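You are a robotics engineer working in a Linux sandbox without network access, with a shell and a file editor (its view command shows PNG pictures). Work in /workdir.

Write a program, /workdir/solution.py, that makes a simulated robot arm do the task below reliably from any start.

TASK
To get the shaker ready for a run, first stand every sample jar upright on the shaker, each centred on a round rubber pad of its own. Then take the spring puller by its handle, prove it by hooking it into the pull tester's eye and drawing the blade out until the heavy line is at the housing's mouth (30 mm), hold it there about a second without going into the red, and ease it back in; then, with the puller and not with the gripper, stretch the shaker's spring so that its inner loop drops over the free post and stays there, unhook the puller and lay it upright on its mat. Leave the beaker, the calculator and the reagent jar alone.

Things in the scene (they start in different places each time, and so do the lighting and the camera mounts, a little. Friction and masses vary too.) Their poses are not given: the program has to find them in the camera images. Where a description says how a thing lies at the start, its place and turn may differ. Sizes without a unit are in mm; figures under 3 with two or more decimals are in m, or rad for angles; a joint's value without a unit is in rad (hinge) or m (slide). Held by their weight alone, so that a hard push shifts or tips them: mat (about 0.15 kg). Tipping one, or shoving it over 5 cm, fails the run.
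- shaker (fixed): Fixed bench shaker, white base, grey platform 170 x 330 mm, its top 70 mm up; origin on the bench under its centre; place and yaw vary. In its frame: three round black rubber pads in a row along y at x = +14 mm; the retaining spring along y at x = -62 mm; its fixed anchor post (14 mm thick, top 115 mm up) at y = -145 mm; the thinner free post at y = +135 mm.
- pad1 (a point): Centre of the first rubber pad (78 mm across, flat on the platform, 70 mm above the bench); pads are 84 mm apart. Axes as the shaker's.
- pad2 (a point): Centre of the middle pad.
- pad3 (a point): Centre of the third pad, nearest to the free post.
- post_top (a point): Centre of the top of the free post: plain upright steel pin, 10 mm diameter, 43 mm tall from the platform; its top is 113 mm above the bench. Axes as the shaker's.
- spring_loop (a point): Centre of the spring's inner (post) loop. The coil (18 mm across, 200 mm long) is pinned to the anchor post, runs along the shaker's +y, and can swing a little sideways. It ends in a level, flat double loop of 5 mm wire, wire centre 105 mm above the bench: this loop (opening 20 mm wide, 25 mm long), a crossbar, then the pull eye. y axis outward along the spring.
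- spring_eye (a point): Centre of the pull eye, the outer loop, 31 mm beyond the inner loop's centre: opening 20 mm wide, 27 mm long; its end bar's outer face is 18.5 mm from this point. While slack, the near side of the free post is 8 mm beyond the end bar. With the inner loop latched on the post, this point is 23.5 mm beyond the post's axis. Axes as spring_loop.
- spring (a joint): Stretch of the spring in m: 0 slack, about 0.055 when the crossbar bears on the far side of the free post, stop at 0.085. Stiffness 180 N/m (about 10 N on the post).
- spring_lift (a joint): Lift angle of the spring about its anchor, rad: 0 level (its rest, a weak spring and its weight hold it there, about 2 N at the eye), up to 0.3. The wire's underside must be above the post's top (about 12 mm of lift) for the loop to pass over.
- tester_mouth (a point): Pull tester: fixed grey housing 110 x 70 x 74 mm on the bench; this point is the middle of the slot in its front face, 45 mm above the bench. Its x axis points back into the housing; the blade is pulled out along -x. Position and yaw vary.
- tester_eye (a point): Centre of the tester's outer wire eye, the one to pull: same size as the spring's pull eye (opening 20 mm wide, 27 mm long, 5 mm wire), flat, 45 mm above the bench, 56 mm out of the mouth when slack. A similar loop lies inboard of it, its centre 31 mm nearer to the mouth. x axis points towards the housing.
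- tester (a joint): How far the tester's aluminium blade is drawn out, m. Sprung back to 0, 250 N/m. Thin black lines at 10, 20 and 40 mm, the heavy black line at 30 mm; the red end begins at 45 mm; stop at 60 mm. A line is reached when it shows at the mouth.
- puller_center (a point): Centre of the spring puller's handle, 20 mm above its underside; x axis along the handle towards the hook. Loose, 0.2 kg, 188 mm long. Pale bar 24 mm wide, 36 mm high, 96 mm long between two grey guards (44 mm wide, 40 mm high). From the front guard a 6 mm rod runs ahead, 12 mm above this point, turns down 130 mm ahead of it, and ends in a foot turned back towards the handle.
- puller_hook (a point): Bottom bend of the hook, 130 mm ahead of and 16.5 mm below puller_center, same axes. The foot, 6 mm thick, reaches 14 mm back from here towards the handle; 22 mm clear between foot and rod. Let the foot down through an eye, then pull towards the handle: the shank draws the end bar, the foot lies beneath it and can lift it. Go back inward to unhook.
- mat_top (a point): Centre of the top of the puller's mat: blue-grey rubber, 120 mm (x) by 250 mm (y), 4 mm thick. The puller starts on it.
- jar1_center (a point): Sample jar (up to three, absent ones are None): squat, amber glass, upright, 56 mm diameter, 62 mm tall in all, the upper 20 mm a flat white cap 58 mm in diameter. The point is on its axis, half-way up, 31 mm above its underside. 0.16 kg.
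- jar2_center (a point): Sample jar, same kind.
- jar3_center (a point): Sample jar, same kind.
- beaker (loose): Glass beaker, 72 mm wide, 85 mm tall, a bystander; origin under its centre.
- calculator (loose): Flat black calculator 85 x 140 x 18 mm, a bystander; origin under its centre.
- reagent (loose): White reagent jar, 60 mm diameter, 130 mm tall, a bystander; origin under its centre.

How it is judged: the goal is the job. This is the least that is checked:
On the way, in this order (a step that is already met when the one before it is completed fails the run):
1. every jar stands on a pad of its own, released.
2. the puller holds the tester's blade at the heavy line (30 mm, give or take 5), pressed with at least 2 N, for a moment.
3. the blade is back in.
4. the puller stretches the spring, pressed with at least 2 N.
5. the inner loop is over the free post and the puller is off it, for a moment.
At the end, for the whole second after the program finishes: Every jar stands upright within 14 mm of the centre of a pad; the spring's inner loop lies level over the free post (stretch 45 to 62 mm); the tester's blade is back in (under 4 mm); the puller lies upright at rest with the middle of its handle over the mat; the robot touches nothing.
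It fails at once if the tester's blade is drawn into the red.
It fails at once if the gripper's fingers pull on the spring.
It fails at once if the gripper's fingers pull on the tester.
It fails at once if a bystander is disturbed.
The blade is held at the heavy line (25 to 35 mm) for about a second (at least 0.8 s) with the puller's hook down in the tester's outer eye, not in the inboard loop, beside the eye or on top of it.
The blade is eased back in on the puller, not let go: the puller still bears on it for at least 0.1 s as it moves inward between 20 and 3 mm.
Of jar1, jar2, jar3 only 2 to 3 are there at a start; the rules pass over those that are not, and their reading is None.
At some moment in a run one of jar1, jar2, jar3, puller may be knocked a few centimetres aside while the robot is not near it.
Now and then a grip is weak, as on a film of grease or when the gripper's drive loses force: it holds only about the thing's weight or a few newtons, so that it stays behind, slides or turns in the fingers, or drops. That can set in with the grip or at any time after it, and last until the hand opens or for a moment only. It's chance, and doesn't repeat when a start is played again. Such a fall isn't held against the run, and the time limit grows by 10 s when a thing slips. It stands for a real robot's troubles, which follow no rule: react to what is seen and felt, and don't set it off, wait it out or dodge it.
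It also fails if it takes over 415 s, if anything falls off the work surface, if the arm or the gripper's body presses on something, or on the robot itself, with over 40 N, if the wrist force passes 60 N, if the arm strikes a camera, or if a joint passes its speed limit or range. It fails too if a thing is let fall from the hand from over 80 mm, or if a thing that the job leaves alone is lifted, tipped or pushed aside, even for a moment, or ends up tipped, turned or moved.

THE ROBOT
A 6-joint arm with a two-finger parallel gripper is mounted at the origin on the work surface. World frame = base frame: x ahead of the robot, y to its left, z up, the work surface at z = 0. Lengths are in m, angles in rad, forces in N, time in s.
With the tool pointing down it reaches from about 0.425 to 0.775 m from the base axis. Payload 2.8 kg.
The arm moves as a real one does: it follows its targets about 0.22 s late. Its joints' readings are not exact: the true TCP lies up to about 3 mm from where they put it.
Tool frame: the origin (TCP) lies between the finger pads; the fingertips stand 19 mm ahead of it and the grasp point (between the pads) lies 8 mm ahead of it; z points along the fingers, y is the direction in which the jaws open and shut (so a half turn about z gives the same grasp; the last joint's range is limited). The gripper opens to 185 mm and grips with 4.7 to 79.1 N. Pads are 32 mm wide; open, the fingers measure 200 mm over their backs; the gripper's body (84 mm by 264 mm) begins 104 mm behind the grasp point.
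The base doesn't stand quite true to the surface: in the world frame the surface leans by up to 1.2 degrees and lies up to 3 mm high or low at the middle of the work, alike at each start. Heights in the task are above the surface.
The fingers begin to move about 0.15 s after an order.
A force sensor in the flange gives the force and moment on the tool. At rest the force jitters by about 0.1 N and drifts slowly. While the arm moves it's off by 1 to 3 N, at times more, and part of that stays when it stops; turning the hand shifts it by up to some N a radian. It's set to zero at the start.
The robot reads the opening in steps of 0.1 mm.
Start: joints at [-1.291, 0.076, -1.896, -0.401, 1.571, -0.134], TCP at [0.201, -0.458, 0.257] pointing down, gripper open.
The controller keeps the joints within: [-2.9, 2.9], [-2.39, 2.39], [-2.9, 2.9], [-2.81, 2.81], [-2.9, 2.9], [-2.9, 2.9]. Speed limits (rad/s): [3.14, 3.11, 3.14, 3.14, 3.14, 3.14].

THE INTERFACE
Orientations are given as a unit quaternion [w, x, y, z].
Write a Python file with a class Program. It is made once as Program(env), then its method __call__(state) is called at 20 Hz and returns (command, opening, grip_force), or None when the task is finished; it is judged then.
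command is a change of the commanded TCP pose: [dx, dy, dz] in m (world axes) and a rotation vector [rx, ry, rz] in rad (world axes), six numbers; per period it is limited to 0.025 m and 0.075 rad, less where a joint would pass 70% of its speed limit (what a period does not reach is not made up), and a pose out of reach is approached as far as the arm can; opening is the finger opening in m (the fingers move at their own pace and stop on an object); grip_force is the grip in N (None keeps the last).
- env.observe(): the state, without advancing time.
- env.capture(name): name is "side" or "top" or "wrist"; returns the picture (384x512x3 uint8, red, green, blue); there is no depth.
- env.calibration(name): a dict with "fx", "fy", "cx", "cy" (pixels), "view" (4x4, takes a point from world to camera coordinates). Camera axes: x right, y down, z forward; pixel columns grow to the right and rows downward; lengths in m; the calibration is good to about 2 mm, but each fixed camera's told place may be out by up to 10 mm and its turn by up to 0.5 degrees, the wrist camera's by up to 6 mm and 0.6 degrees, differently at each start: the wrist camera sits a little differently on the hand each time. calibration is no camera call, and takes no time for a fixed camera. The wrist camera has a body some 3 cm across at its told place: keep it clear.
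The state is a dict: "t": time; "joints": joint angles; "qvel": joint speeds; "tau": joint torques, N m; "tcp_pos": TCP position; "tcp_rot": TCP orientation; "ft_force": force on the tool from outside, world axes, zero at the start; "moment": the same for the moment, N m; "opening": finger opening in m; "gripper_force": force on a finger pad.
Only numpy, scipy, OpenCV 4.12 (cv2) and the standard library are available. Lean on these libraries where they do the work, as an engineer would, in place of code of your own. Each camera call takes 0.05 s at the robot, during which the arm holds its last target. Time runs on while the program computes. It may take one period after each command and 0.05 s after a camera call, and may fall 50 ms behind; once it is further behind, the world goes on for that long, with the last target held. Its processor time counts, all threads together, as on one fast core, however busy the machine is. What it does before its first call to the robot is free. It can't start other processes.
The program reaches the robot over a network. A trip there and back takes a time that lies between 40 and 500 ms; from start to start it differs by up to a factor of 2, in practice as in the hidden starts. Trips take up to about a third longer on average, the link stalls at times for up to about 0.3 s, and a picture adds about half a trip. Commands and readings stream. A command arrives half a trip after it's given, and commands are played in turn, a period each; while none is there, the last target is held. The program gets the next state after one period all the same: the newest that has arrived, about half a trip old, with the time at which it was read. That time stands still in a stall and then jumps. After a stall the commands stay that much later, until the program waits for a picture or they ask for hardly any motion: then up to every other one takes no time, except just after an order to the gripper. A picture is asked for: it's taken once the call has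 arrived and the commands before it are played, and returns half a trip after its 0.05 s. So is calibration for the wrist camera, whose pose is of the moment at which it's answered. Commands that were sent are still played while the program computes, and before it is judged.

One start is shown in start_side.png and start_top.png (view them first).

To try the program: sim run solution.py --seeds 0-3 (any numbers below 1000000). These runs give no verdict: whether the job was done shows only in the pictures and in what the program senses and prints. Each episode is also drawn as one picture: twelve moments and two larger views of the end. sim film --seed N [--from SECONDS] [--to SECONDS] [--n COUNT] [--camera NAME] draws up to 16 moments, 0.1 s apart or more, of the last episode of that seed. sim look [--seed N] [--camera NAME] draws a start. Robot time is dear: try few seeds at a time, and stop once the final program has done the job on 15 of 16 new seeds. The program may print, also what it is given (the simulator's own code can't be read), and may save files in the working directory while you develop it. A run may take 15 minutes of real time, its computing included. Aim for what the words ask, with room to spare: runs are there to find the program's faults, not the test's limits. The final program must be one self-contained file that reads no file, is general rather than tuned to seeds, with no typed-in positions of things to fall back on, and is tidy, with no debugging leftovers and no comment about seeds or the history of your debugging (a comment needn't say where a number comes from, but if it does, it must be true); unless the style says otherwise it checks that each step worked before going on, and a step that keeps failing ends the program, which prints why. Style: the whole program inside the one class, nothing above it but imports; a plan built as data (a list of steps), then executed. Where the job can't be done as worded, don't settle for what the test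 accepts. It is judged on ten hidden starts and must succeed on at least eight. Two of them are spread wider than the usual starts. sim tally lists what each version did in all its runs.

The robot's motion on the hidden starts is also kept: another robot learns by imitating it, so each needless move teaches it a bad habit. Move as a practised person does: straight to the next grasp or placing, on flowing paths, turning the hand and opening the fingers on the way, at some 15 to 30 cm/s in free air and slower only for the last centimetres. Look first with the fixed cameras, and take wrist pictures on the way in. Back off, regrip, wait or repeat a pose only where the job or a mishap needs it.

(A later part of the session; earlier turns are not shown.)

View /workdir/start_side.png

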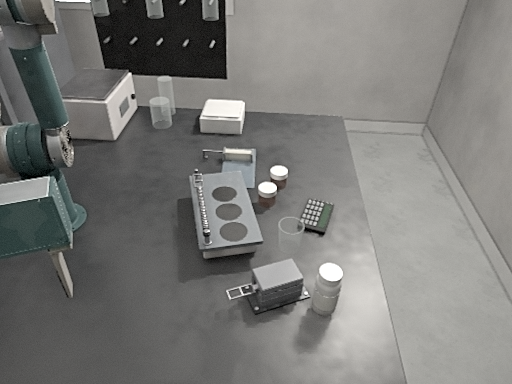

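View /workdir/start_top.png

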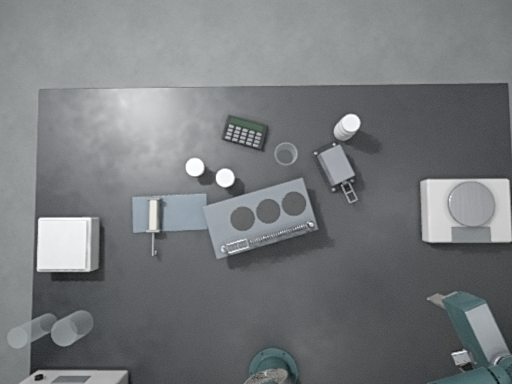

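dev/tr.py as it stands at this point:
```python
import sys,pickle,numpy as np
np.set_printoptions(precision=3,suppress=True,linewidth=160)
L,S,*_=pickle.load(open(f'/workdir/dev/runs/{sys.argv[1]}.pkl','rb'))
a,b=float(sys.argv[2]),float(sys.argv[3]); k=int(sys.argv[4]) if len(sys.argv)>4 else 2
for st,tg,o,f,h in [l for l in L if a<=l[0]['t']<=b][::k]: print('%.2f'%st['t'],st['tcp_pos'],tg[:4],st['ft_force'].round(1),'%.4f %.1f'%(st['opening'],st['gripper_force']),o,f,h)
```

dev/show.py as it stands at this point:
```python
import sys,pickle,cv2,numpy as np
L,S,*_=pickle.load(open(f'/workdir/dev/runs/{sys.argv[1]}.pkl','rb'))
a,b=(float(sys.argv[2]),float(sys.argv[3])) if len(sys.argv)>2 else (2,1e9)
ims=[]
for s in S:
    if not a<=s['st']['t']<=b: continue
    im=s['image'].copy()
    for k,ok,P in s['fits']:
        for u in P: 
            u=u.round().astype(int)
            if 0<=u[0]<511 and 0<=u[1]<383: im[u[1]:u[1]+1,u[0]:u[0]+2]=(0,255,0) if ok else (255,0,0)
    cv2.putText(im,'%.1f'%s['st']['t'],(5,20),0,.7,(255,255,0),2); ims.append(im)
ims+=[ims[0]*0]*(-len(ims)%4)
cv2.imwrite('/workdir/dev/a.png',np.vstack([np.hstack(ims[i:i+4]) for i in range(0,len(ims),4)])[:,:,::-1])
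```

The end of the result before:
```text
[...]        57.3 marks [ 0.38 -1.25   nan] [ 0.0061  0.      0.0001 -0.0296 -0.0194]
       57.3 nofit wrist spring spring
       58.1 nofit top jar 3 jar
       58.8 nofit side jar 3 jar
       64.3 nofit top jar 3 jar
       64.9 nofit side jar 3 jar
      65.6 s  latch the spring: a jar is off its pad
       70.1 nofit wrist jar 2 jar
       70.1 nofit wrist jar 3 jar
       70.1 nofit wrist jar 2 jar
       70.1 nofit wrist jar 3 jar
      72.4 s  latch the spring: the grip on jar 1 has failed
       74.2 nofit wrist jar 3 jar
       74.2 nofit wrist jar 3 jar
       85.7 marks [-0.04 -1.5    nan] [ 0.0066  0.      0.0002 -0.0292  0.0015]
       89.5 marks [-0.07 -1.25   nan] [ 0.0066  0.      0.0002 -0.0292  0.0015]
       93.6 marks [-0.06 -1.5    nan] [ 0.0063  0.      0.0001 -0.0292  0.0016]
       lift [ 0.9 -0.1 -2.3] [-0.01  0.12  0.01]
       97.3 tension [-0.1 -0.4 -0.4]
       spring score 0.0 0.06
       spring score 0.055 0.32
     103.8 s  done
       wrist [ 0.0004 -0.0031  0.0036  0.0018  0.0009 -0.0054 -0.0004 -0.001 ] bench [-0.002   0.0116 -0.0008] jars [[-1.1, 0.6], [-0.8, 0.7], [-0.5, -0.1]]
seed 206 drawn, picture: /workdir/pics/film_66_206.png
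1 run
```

```bash
cd /workdir && python dev/tr.py 9b88b6 70 78 3; python dev/show.py 9b88b6 69 80
```

View /workdir/dev/a.png

```text
70.17 [ 0.503 -0.06   0.188] [ 0.503 -0.06   0.186  1.452] [ 1.7 -1.   0.5] 0.0519 0.0 0.069 15.0 None
70.32 [ 0.503 -0.06   0.188] [ 0.503 -0.059  0.178  1.452] [ 1.6 -0.7  0.5] 0.0519 0.0 0.069 15.0 None
70.49 [ 0.503 -0.06   0.188] [ 0.503 -0.059  0.16   1.452] [ 1.9 -0.9  0.4] 0.0519 0.0 0.069 15.0 None
70.74 [ 0.503 -0.06   0.188] [ 0.503 -0.059  0.145  1.452] [ 1.8 -0.8  0.4] 0.0519 0.0 0.069 15.0 None
70.88 [ 0.503 -0.06   0.188] [ 0.503 -0.059  0.136  1.452] [ 1.8 -0.5  0.6] 0.0541 0.0 0.069 15.0 None
71.02 [ 0.505 -0.061  0.187] [ 0.503 -0.059  0.134  1.452] [ 2.7 -0.8  1.6] 0.0678 0.0 0.069 15.0 None
71.15 [ 0.505 -0.061  0.178] [ 0.503 -0.059  0.133  1.452] [1.3 0.1 0.6] 0.0689 0.0 0.0 15.0 jar 1
71.33 [ 0.504 -0.06   0.16 ] [ 0.503 -0.059  0.133  1.452] [ 1.9 -1.3 -0.2] 0.0690 0.0 0.0 15.0 jar 1
71.50 [ 0.504 -0.06   0.148] [ 0.503 -0.059  0.133  1.452] [ 2.3 -1.5  1. ] 0.0690 0.0 0.0 15.0 jar 1
71.62 [ 0.503 -0.06   0.141] [ 0.503 -0.059  0.133  1.452] [ 1.2 -1.1 -0.2] 0.0690 0.0 0.0 15.0 jar 1
71.76 [ 0.503 -0.06   0.136] [ 0.503 -0.059  0.133  1.452] [ 1.9 -1.5 -0.5] 0.0690 0.0 0.0 15.0 jar 1
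71.81 [ 0.503 -0.06   0.135] [ 0.503 -0.059  0.133  1.452] [ 1.8 -1.   0.1] 0.0690 0.0 0.0 15.0 jar 1
71.96 [ 0.503 -0.06   0.135] [ 0.503 -0.059  0.134  1.452] [-2.5 -0.   5.5] 0.0576 15.0 0.0 15.0 jar 1
72.26 [ 0.503 -0.06   0.134] [ 0.503 -0.059  0.135  1.452] [ 1.5 -1.3  0.7] 0.0578 5.7 0.0 15.0 jar 1
72.39 [ 0.503 -0.059  0.134] [ 0.503 -0.059  0.135  1.452] [ 1.7 -1.4  0.3] 0.0578 5.7 0.069 15.0 None
72.54 [ 0.503 -0.059  0.134] [ 0.503 -0.059  0.138  1.452] [ 2.1 -1.5  0.4] 0.0578 5.7 0.069 15.0 None
72.63 [ 0.503 -0.059  0.134] [ 0.503 -0.059  0.151  1.452] [ 2.4 -1.9  0.4] 0.0578 5.7 0.069 15.0 None
72.83 [ 0.503 -0.059  0.134] [ 0.503 -0.059  0.169  1.452] [ 2.3 -1.6  0.3] 0.0578 5.7 0.069 15.0 None
73.00 [ 0.503 -0.059  0.134] [ 0.503 -0.059  0.182  1.452] [ 2.8 -1.3  0.7] 0.0578 5.7 0.069 15.0 None
73.15 [ 0.501 -0.059  0.134] [ 0.503 -0.059  0.185  1.452] [ 2.  -0.8  0.3] 0.0679 0.0 0.069 15.0 None
73.28 [ 0.501 -0.058  0.139] [ 0.503 -0.059  0.185  1.452] [ 2.3 -0.4 -0.4] 0.0689 0.0 0.069 15.0 None
73.39 [ 0.502 -0.059  0.149] [ 0.503 -0.059  0.185  1.452] [ 1.3 -0.7  0.6] 0.0690 0.0 0.069 15.0 None
73.54 [ 0.503 -0.059  0.166] [ 0.503 -0.059  0.185  1.454] [ 1.6 -1.   0. ] 0.0690 0.0 0.069 15.0 None
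74.47 [ 0.503 -0.059  0.186] [ 0.503 -0.059  0.181  1.505] [ 1.9 -1.1  0. ] 0.0690 0.0 0.069 15.0 None
74.63 [ 0.503 -0.059  0.186] [ 0.503 -0.06   0.166  1.602] [ 1.6 -1.  -0.1] 0.0690 0.0 0.069 15.0 None
74.78 [ 0.503 -0.059  0.186] [ 0.504 -0.06   0.15   1.627] [ 1.7 -1.2  0. ] 0.0690 0.0 0.069 15.0 None
74.92 [ 0.503 -0.059  0.186] [ 0.504 -0.06   0.14   1.627] [ 1.7 -0.9  0. ] 0.0690 0.0 0.069 15.0 None
75.07 [ 0.505 -0.06   0.187] [ 0.504 -0.06   0.135  1.627] [ 1.3 -0.6  2.2] 0.0690 0.0 0.069 15.0 None
75.22 [ 0.507 -0.061  0.178] [ 0.504 -0.06   0.134  1.627] [ 1.7 -1.2  1.4] 0.0690 0.0 0.069 15.0 None
75.37 [ 0.506 -0.061  0.163] [ 0.504 -0.06   0.134  1.627] [ 2.  -1.4  1.2] 0.0690 0.0 0.0 15.0 jar 1
75.51 [ 0.506 -0.061  0.151] [ 0.504 -0.06   0.134  1.627] [ 2.5 -1.3  0.4] 0.0690 0.0 0.0 15.0 jar 1
75.63 [ 0.505 -0.061  0.143] [ 0.504 -0.06   0.134  1.627] [ 2.1 -0.4 -0.4] 0.0690 0.0 0.0 15.0 jar 1
75.83 [ 0.504 -0.06   0.137] [ 0.504 -0.06   0.134  1.627] [ 1.3 -0.6 -0.2] 0.0690 0.0 0.0 15.0 jar 1
75.97 [ 0.504 -0.061  0.136] [ 0.504 -0.06   0.134  1.627] [-3.7 -1.2  7.4] 0.0576 15.0 0.0 15.0 jar 1
76.12 [ 0.504 -0.061  0.136] [ 0.504 -0.06   0.139  1.627] [-4.5 -1.1  8.3] 0.0576 15.0 0.0 15.0 jar 1
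76.26 [ 0.504 -0.061  0.136] [ 0.504 -0.06   0.156  1.627] [-4.7 -1.1  8.2] 0.0576 15.0 0.0 15.0 jar 1
76.37 [ 0.504 -0.06   0.136] [ 0.503 -0.06   0.177  1.627] [-4.8 -1.   8.3] 0.0576 15.0 0.0 15.0 jar 1
76.58 [ 0.504 -0.061  0.136] [ 0.504 -0.06   0.198  1.626] [-4.8 -0.9  8.5] 0.0576 15.0 0.0 15.0 jar 1
76.72 [ 0.504 -0.06   0.136] [ 0.512 -0.058  0.214  1.601] [-3.4 -1.3  8.7] 0.0576 15.0 0.0 15.0 jar 1
76.81 [ 0.502 -0.06   0.136] [ 0.538 -0.05   0.219  1.525] [ 2.7 -0.9 -0.5] 0.0576 15.0 0.0 15.0 jar 1
76.96 [ 0.501 -0.06   0.147] [ 0.559 -0.044  0.21   1.463] [ 1.8 -1.4 -2.1] 0.0576 15.0 0.0 15.0 jar 1
77.17 [ 0.502 -0.06   0.175] [ 0.563 -0.042  0.191  1.452] [ 1.4  0.6 -1.7] 0.0576 15.0 0.0 15.0 jar 1
77.33 [ 0.504 -0.06   0.195] [ 0.563 -0.042  0.17   1.452] [ 0.7 -0.7 -1.2] 0.0576 15.0 0.0 15.0 jar 1
77.39 [ 0.508 -0.061  0.203] [ 0.563 -0.042  0.155  1.452] [ 0.5 -1.1 -1.8] 0.0576 15.0 0.0 15.0 jar 1
77.54 [ 0.526 -0.057  0.216] [ 0.563 -0.042  0.145  1.452] [ 0.2 -1.5  0.5] 0.0576 15.0 0.0 15.0 jar 1
77.72 [ 0.549 -0.049  0.212] [ 0.563 -0.042  0.139  1.452] [ 2.6 -0.3 -0.9] 0.0576 15.0 0.0 15.0 jar 1
77.92 [ 0.562 -0.046  0.192] [ 0.563 -0.042  0.137  1.452] [ 2.6 -1.1 -1.3] 0.0576 15.0 0.0 15.0 jar 1
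```

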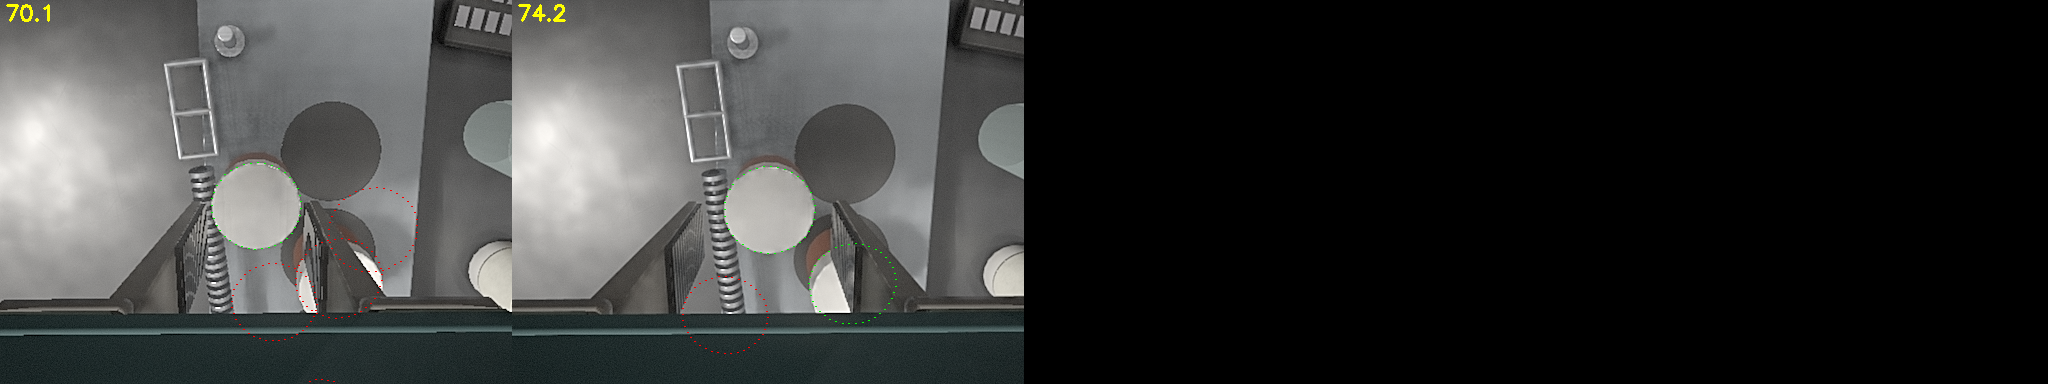

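```bash
cd /workdir && sim run solution.py --seeds 300-307
```

```text
seed 300: ran (68.83 s, 2.02 s of it while the program computed)
  peaks (forces smoothed over 0.04 s; joint_speed as a share of its limit): {'wrist_N': 12.16, 'joint_speed': 0.52}
  printed:
      67.4 s  done
seed 301: ran (61.03 s, 1.85 s of it while the program computed)
  peaks (forces smoothed over 0.04 s; joint_speed as a share of its limit): {'wrist_N': 12.15, 'joint_speed': 0.46}
  printed:
      59.5 s  done
seed 302: ran (70.1 s, 1.93 s of it while the program computed)
  peaks (forces smoothed over 0.04 s; joint_speed as a share of its limit): {'wrist_N': 12.01, 'joint_speed': 0.44}
  printed:
      68.6 s  done
seed 303: ran (59.36 s, 1.81 s of it while the program computed)
  peaks (forces smoothed over 0.04 s; joint_speed as a share of its limit): {'wrist_N': 12.0, 'joint_speed': 0.46}
  printed:
      57.9 s  done
seed 304: ran (71.35 s, 1.94 s of it while the program computed)
  peaks (forces smoothed over 0.04 s; joint_speed as a share of its limit): {'wrist_N': 11.95, 'joint_speed': 0.48}
  printed:
      69.9 s  done
seed 305: ran (61.53 s, 1.88 s of it while the program computed)
  peaks (forces smoothed over 0.04 s; joint_speed as a share of its limit): {'wrist_N': 12.18, 'joint_speed': 0.45}
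  printed:
      60.0 s  done
seed 306: ran (67.78 s, 1.92 s of it while the program computed)
  peaks (forces smoothed over 0.04 s; joint_speed as a share of its limit): {'wrist_N': 11.95, 'joint_speed': 0.46}
  printed:
      66.3 s  done
seed 307: ran (66.78 s, 1.73 s of it while the program computed)
  peaks (forces smoothed over 0.04 s; joint_speed as a share of its limit): {'wrist_N': 12.03, 'joint_speed': 0.53}
  printed:
      21.1 s  load jar 2: the grip on jar 1 has failed
      65.3 s  done
seed 300 drawn, picture: /workdir/pics/film_74_300.png
seed 301 drawn, picture: /workdir/pics/film_74_301.png
seed 302 drawn, picture: /workdir/pics/film_74_302.png
seed 303 drawn, picture: /workdir/pics/film_74_303.png
seed 304 drawn, picture: /workdir/pics/film_74_304.png
seed 305 drawn, picture: /workdir/pics/film_74_305.png
seed 306 drawn, picture: /workdir/pics/film_74_306.png
seed 307 drawn, picture: /workdir/pics/film_74_307.png
8 run
```

```bash
cd /workdir && cat > dev/ends.py <<'E'
import sys,glob,cv2,numpy as np
ims=[]
for s in sys.argv[1:]:
    f=sorted(glob.glob(f'/workdir/pics/film_*_{s}.png'),key=lambda p:int(p.split('_')[-2]))[-1]
    im=cv2.imread(f)[675:,600:][130:400,60:560]
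    im=cv2.resize(im,None,fx=2,fy=2,interpolation=cv2.INTER_CUBIC); cv2.putText(im,s,(5,30),0,1,(0,255,255),2); ims.append(im)
cv2.imwrite('/workdir/dev/a.png',np.vstack([np.hstack(ims[i:i+2]) for i in range(0,len(ims),2)]))
E
python dev/ends.py 300 301 302 303 304 305 306 307
```

View /workdir/dev/a.png

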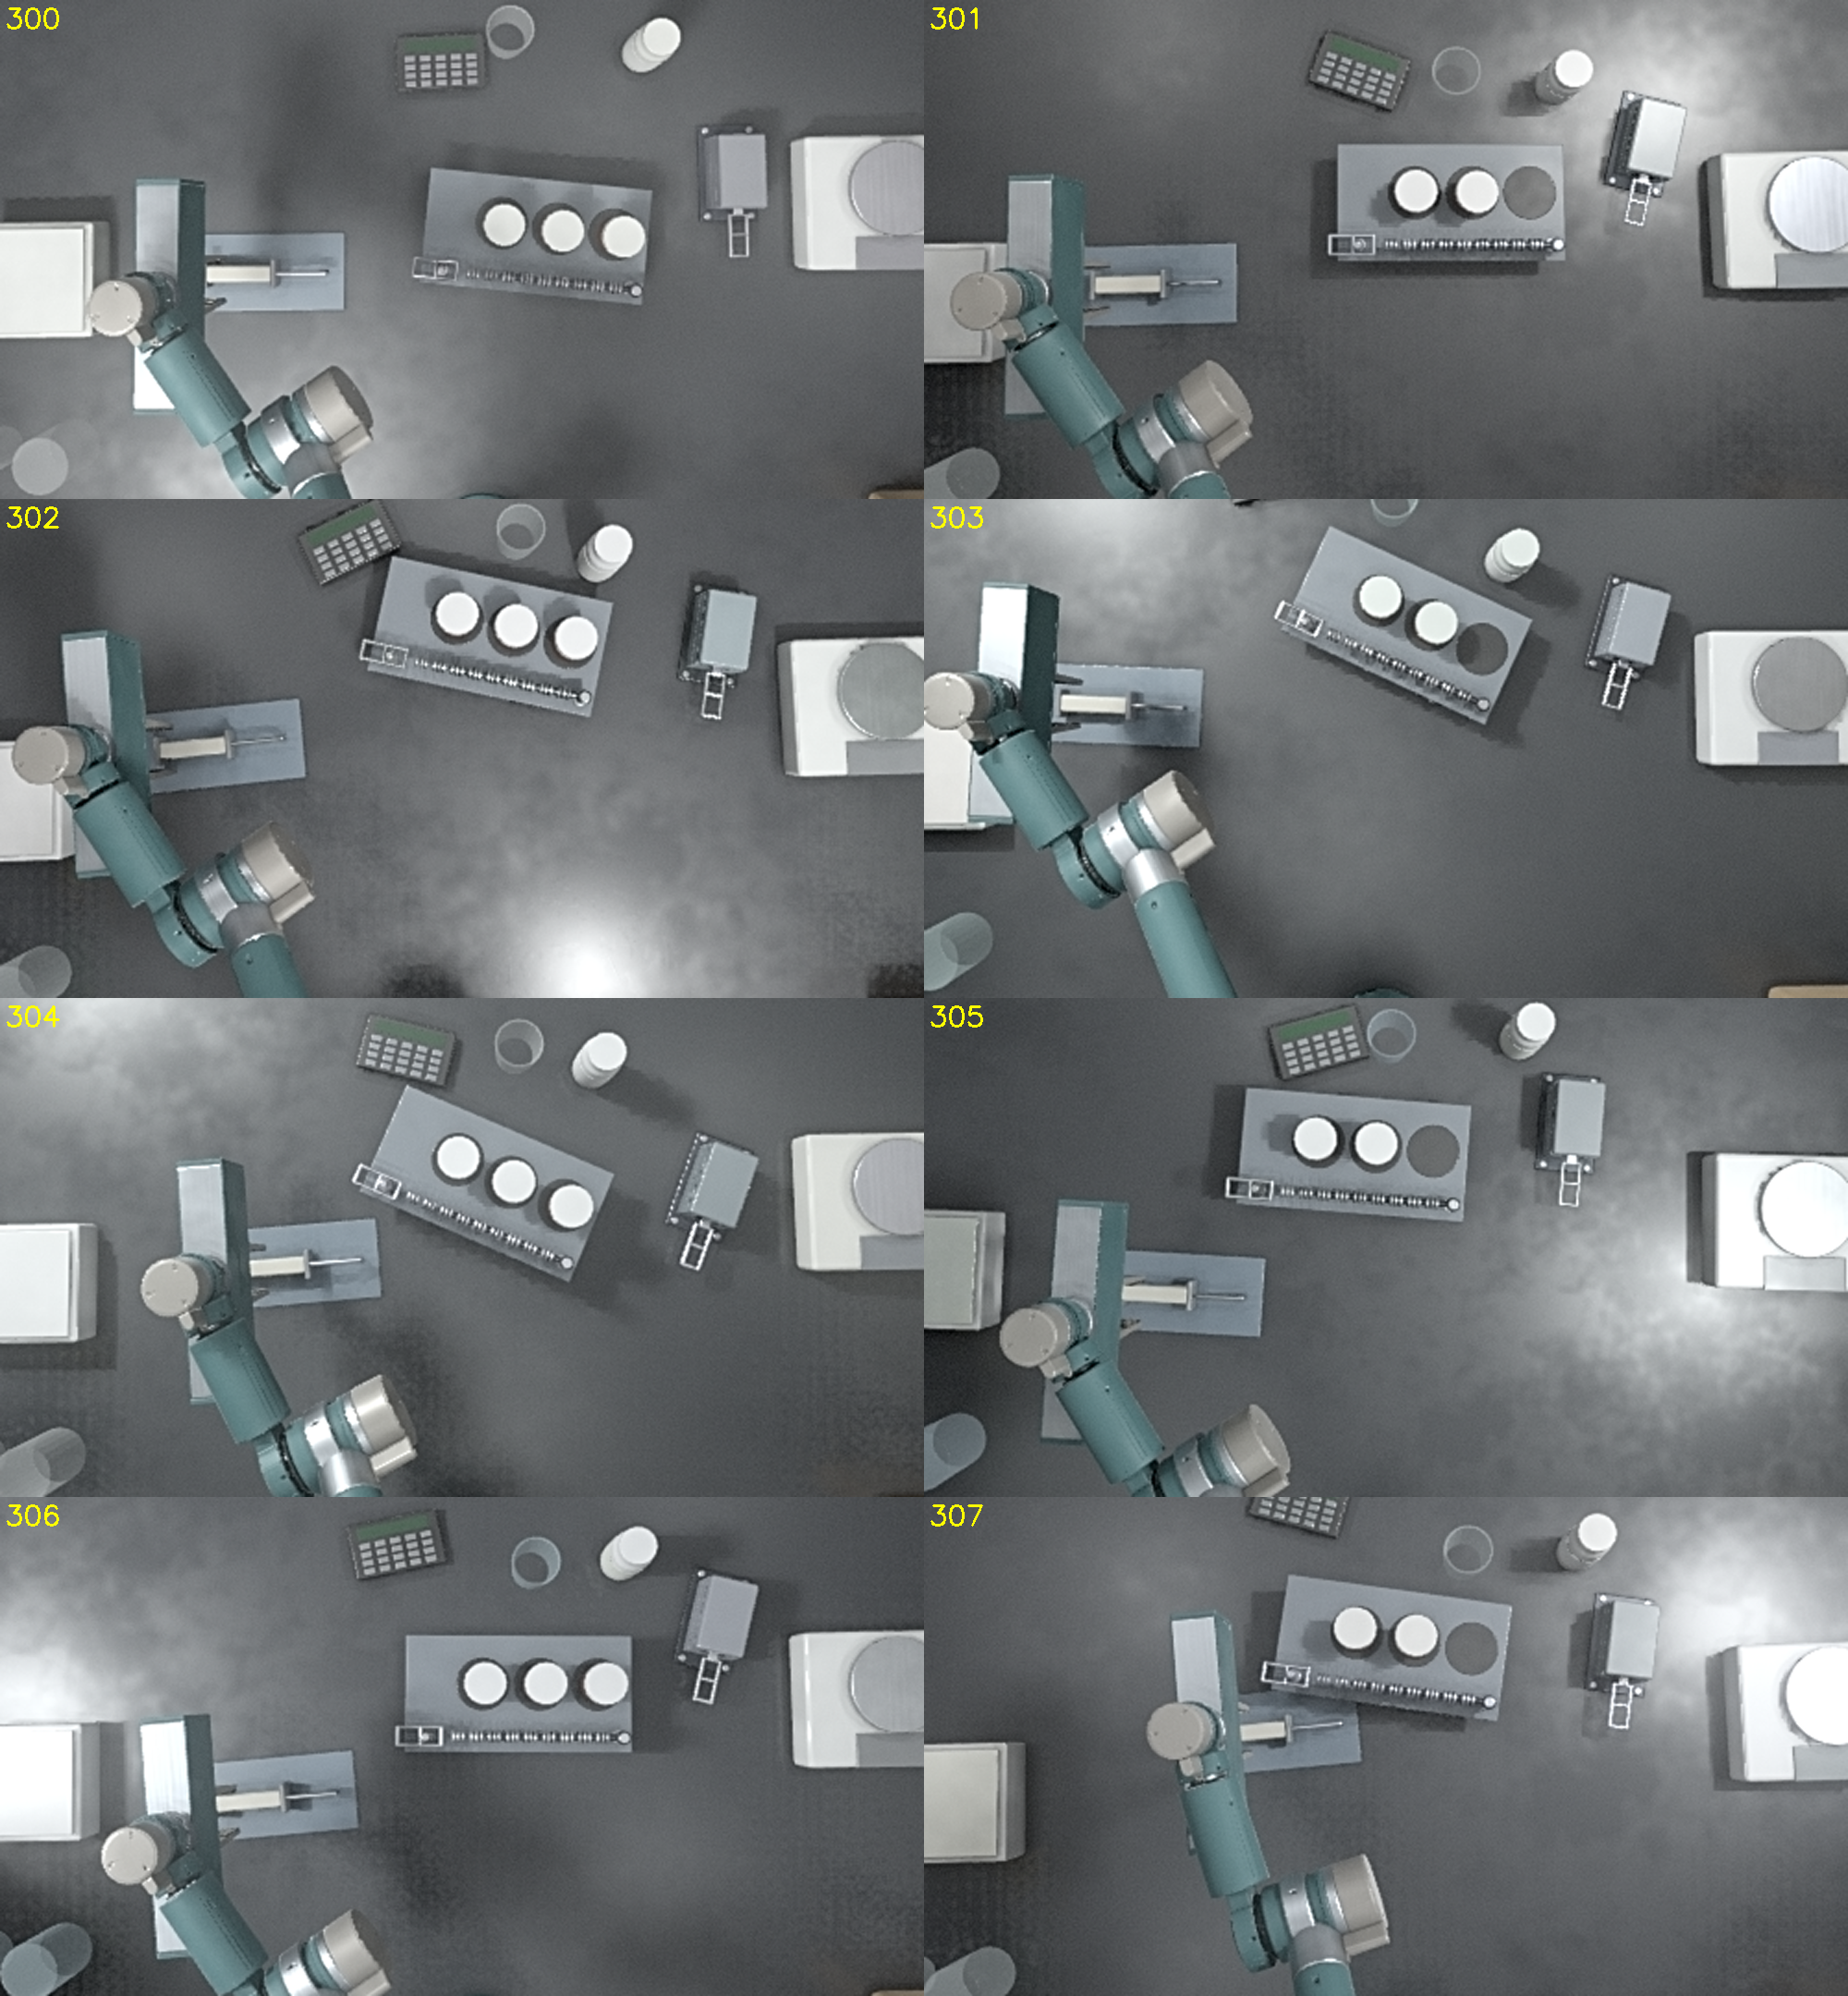

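```bash
cd /workdir && sim run solution.py --seeds 308-315 && python dev/ends.py 308 309 310 311 312 313 314 315
```

View /workdir/dev/a.png

```text
seed 308: ran (81.42 s, 2.45 s of it while the program computed)
  peaks (forces smoothed over 0.04 s; joint_speed as a share of its limit): {'wrist_N': 12.07, 'joint_speed': 0.48}
  printed:
      66.2 s  check the result: a jar is off its pad
      80.0 s  done
seed 309: ran (102.88 s, 2.27 s of it while the program computed)
  peaks (forces smoothed over 0.04 s; joint_speed as a share of its limit): {'wrist_N': 12.24, 'joint_speed': 0.48}
  printed:
      32.1 s  load jar 3: the grip on jar 1 has failed
      42.4 s  load jar 3: a jar has been knocked off its pad
      68.5 s  the grip on puller is slack or askew
     101.3 s  done
seed 310: ran (61.3 s, 1.76 s of it while the program computed)
  peaks (forces smoothed over 0.04 s; joint_speed as a share of its limit): {'wrist_N': 12.16, 'joint_speed': 0.48}
  printed:
      59.7 s  done
seed 311: ran (90.52 s, 2.43 s of it while the program computed)
  peaks (forces smoothed over 0.04 s; joint_speed as a share of its limit): {'wrist_N': 12.21, 'joint_speed': 0.47}
  printed:
      33.2 s  check the jars: a jar is off its pad
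      56.7 s  prove the puller: the grip on puller has failed
      89.0 s  done
seed 312: ran (77.48 s, 2.03 s of it while the program computed)
  peaks (forces smoothed over 0.04 s; joint_speed as a share of its limit): {'wrist_N': 12.21, 'joint_speed': 0.51}
  printed:
      27.7 s  check the jars: a jar is off its pad
      76.0 s  done
seed 313: ran (61.78 s, 1.93 s of it while the program computed)
  peaks (forces smoothed over 0.04 s; joint_speed as a share of its limit): {'wrist_N': 12.1, 'joint_speed': 0.45}
  printed:
      60.3 s  done
seed 314: ran (78.86 s, 2.46 s of it while the program computed)
  peaks (forces smoothed over 0.04 s; joint_speed as a share of its limit): {'wrist_N': 11.95, 'joint_speed': 0.48}
  printed:
      62.8 s  check the result: a jar is off its pad
      77.4 s  done
seed 315: ran (109.95 s, 2.84 s of it while the program computed)
  peaks (forces smoothed over 0.04 s; joint_speed as a share of its limit): {'wrist_N': 12.17, 'joint_speed': 0.49}
  printed:
      54.8 s  prove the puller: the blade was not held at the line (7.9 N)
      89.6 s  check the result: a jar is off its pad
     106.1 s  check the result: a jar is off its pad
     108.4 s  done
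seed 308 drawn, picture: /workdir/pics/film_82_308.png
seed 309 drawn, picture: /workdir/pics/film_82_309.png
seed 310 drawn, picture: /workdir/pics/film_82_310.png
seed 311 drawn, picture: /workdir/pics/film_82_311.png
seed 312 drawn, picture: /workdir/pics/film_82_312.png
seed 313 drawn, picture: /workdir/pics/film_82_313.png
seed 314 drawn, picture: /workdir/pics/film_82_314.png
seed 315 drawn, picture: /workdir/pics/film_82_315.png
8 run
```

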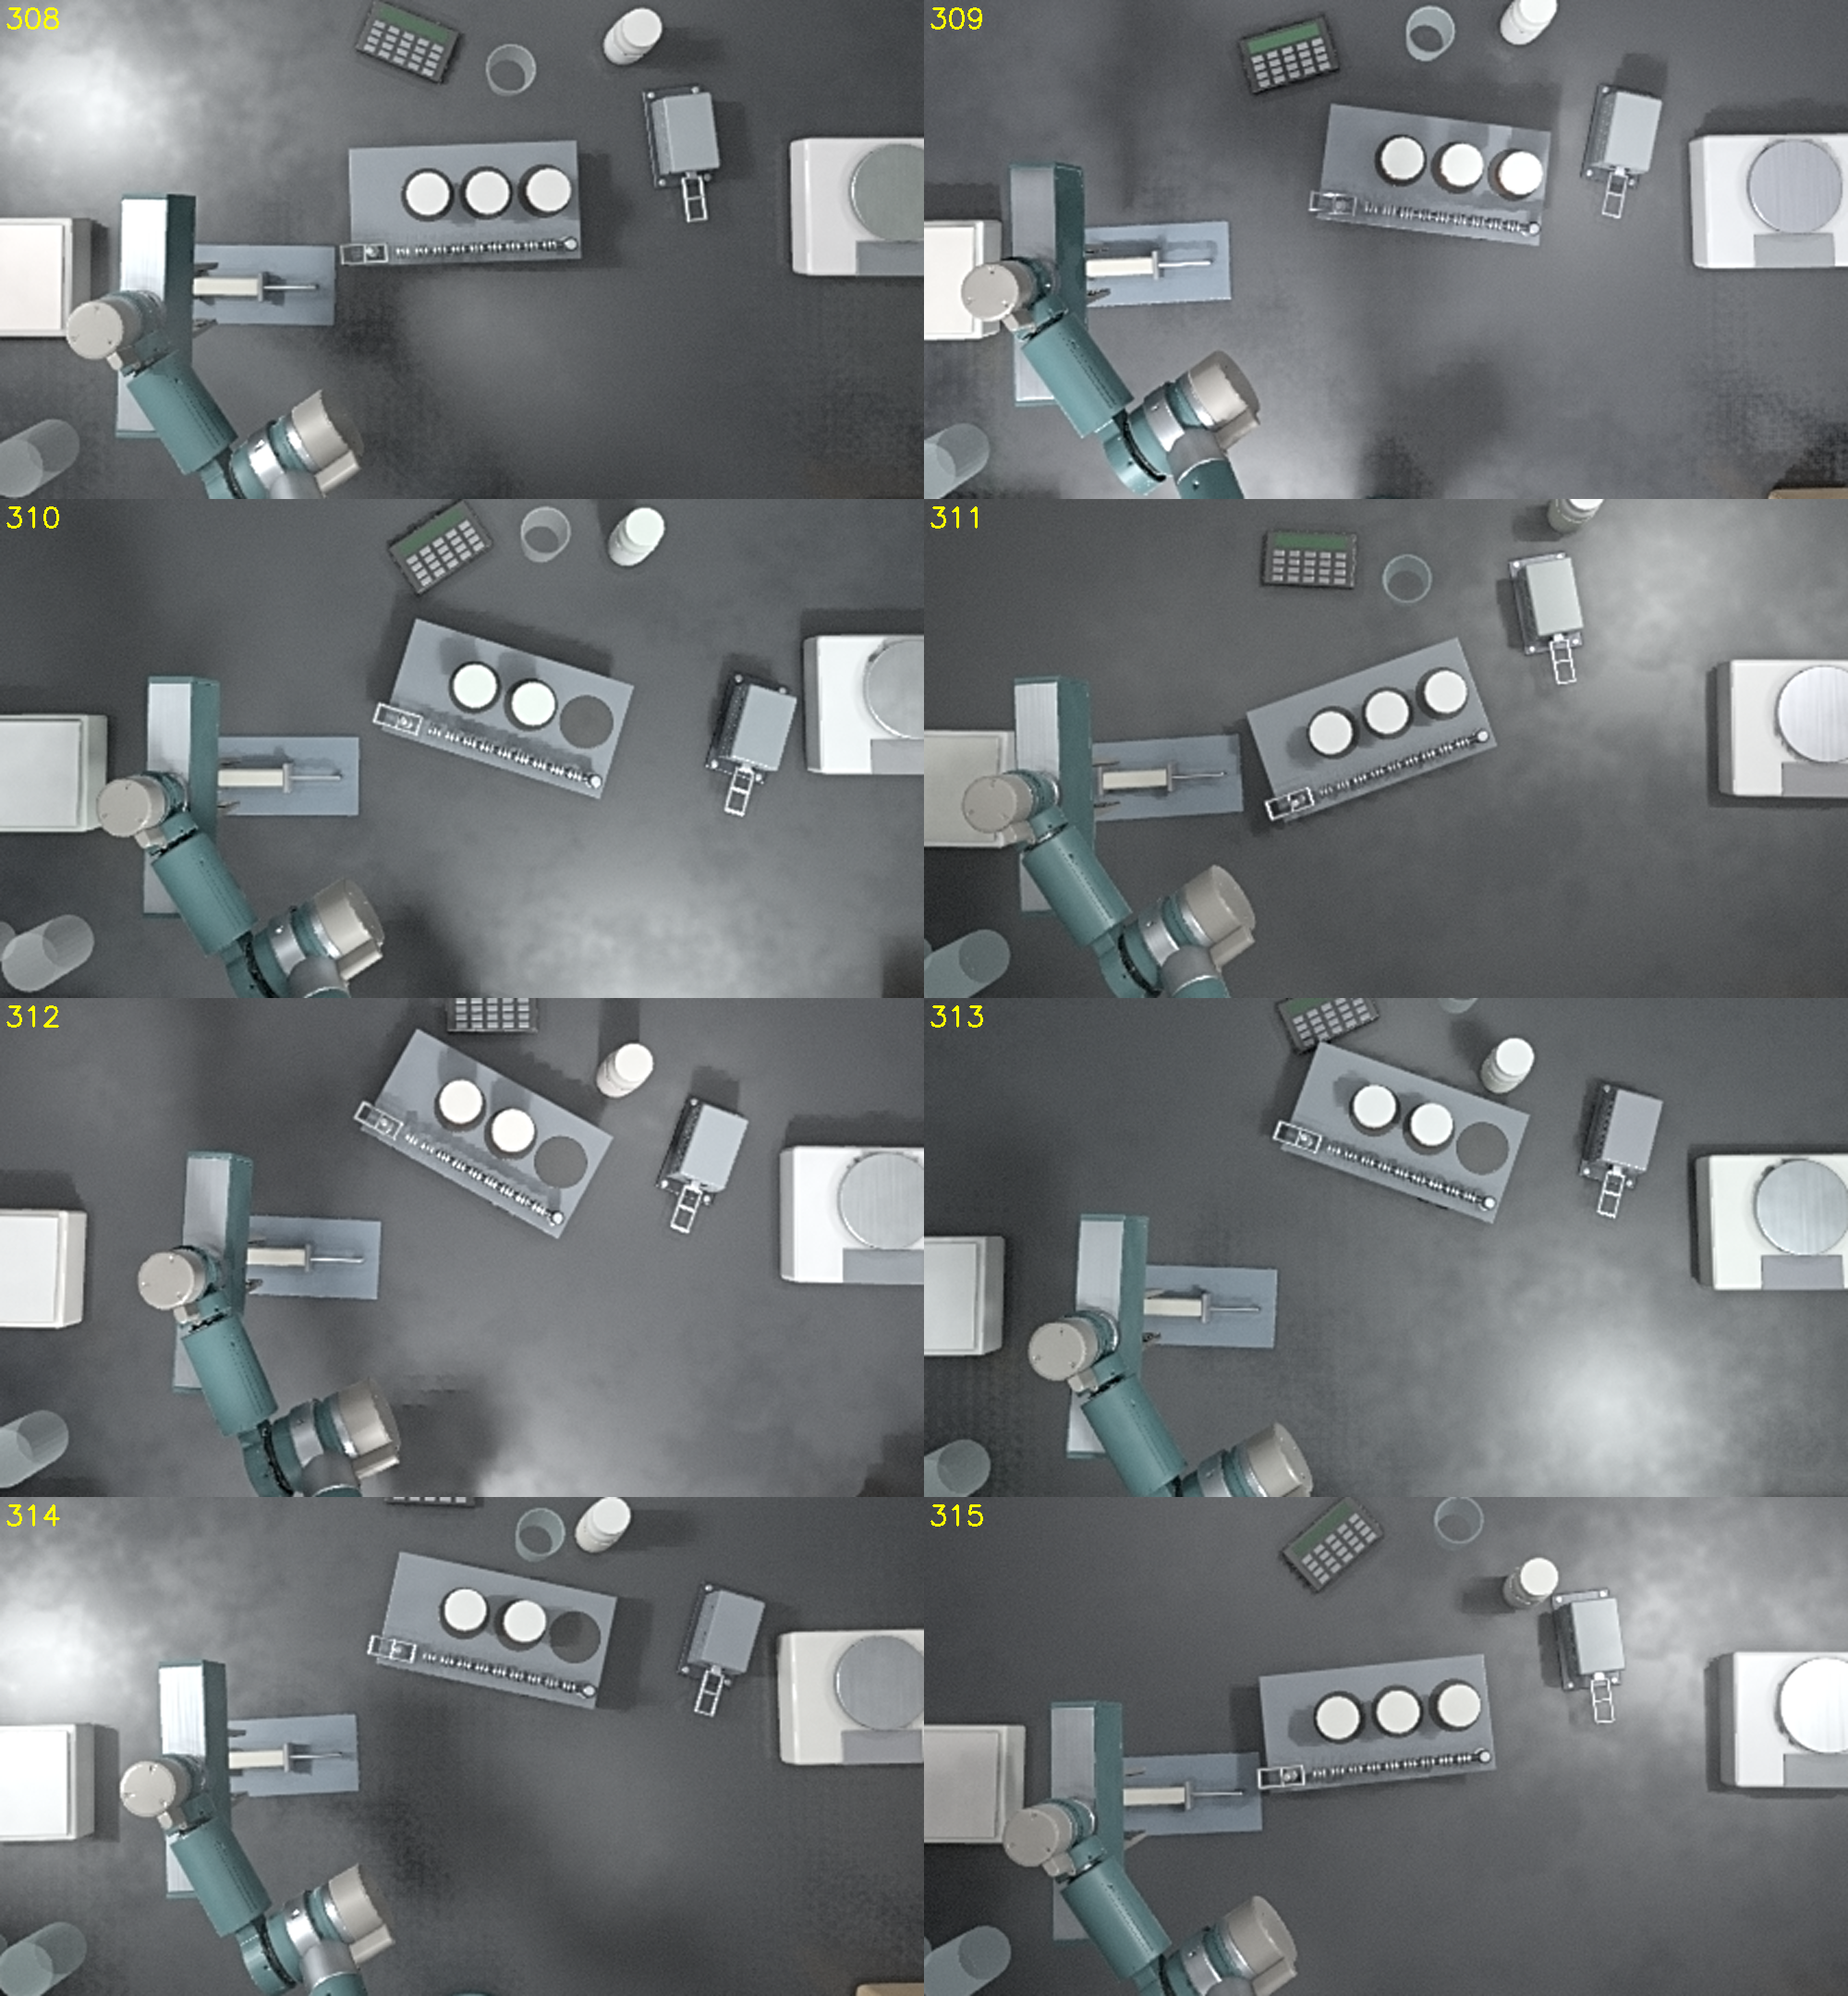

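View /workdir/pics/film_82_315.png

View /workdir/pics/film_82_309.png

```bash
cd /workdir && sim tally | tail -25; awk 'length>110' solution.py; grep -niE 'seed|debug|todo|open\(|pickle' solution.py; python -m pyflakes solution.py 2>&1 | head -3
```

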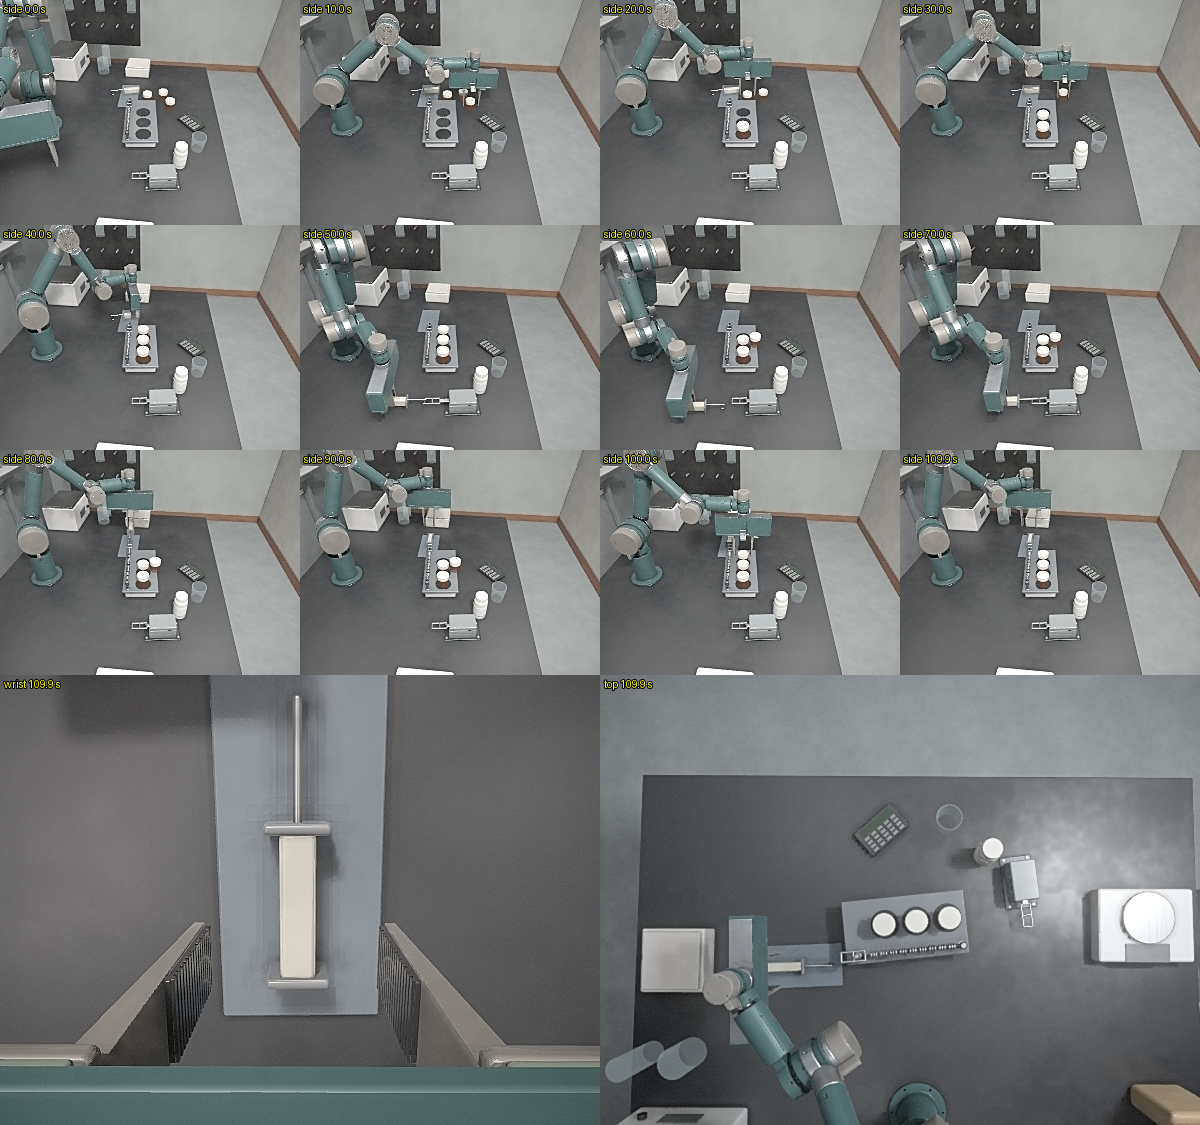

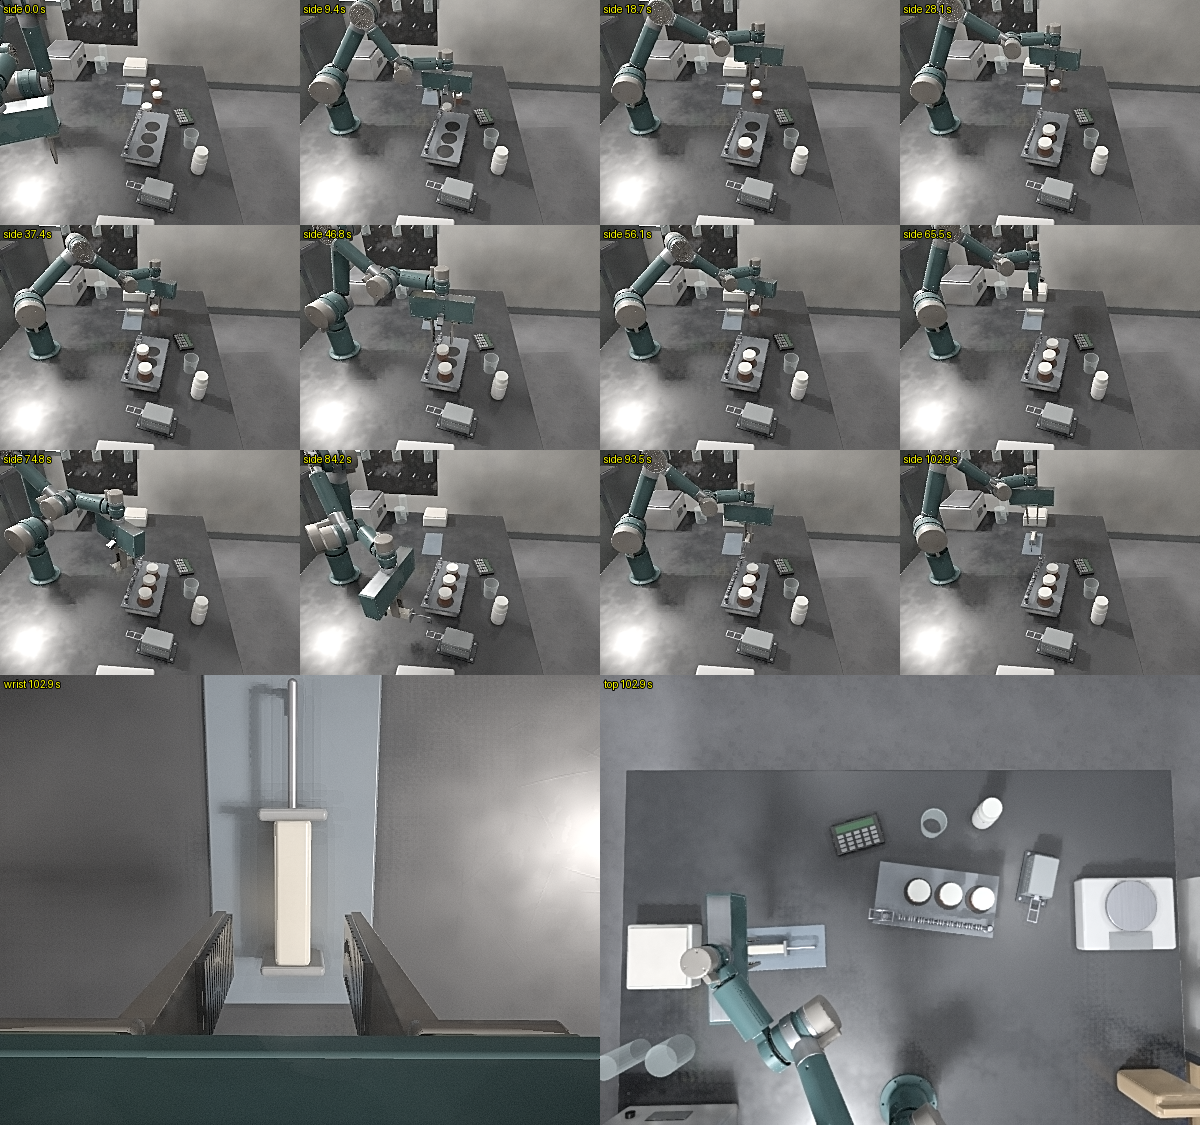

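```text
versions 1-8: 27 runs
version 9, dev/rec.py: 8 runs, on seeds 8-15; peak wrist force 19 N, highest fall 1 mm, largest shift of a thing to be left alone 0 mm
version 10, dev/fr.py: 2 runs, on seeds 11-12; peak wrist force 12 N, highest fall 0 mm, largest shift of a thing to be left alone 0 mm
version 11, dev/fr.py: 2 runs, on seeds 12,14; peak wrist force 19 N, highest fall 54 mm, largest shift of a thing to be left alone 0 mm
version 12, dev/fr.py: 2 runs, on seeds 14-15; peak wrist force 15 N, highest fall 13 mm, largest shift of a thing to be left alone 0 mm
version 13, dev/rec.py: 8 runs, on seeds 100-107; peak wrist force 38 N, highest fall 26 mm, largest shift of a thing to be left alone 15 mm
version 14, solution.py: 8 runs, on seeds 200-207; peak wrist force 15 N, highest fall 4 mm, largest shift of a thing to be left alone 0 mm
version 15, dev/fr.py: 3 runs, on seeds 204-206; peak wrist force 13 N, highest fall 3 mm, largest shift of a thing to be left alone 0 mm
version 16, solution.py: 3 runs, on seeds 204-206; peak wrist force 12 N, highest fall 2 mm, largest shift of a thing to be left alone 0 mm
version 17, dev/rec.py: 1 runs, on seeds 206; peak wrist force 8 N, highest fall 1 mm, largest shift of a thing to be left alone 0 mm
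version 18, dev/rec.py: 1 runs, on seeds 206; peak wrist force 21 N, highest fall 1 mm, largest shift of a thing to be left alone 0 mm
version 19, dev/rec.py: 1 runs, on seeds 206; peak wrist force 12 N, highest fall 1 mm, largest shift of a thing to be left alone 0 mm
version 20, solution.py as it stands: 16 runs, on seeds 300-315; peak wrist force 12 N, highest fall 5 mm, largest shift of a thing to be left alone 0 mm
```

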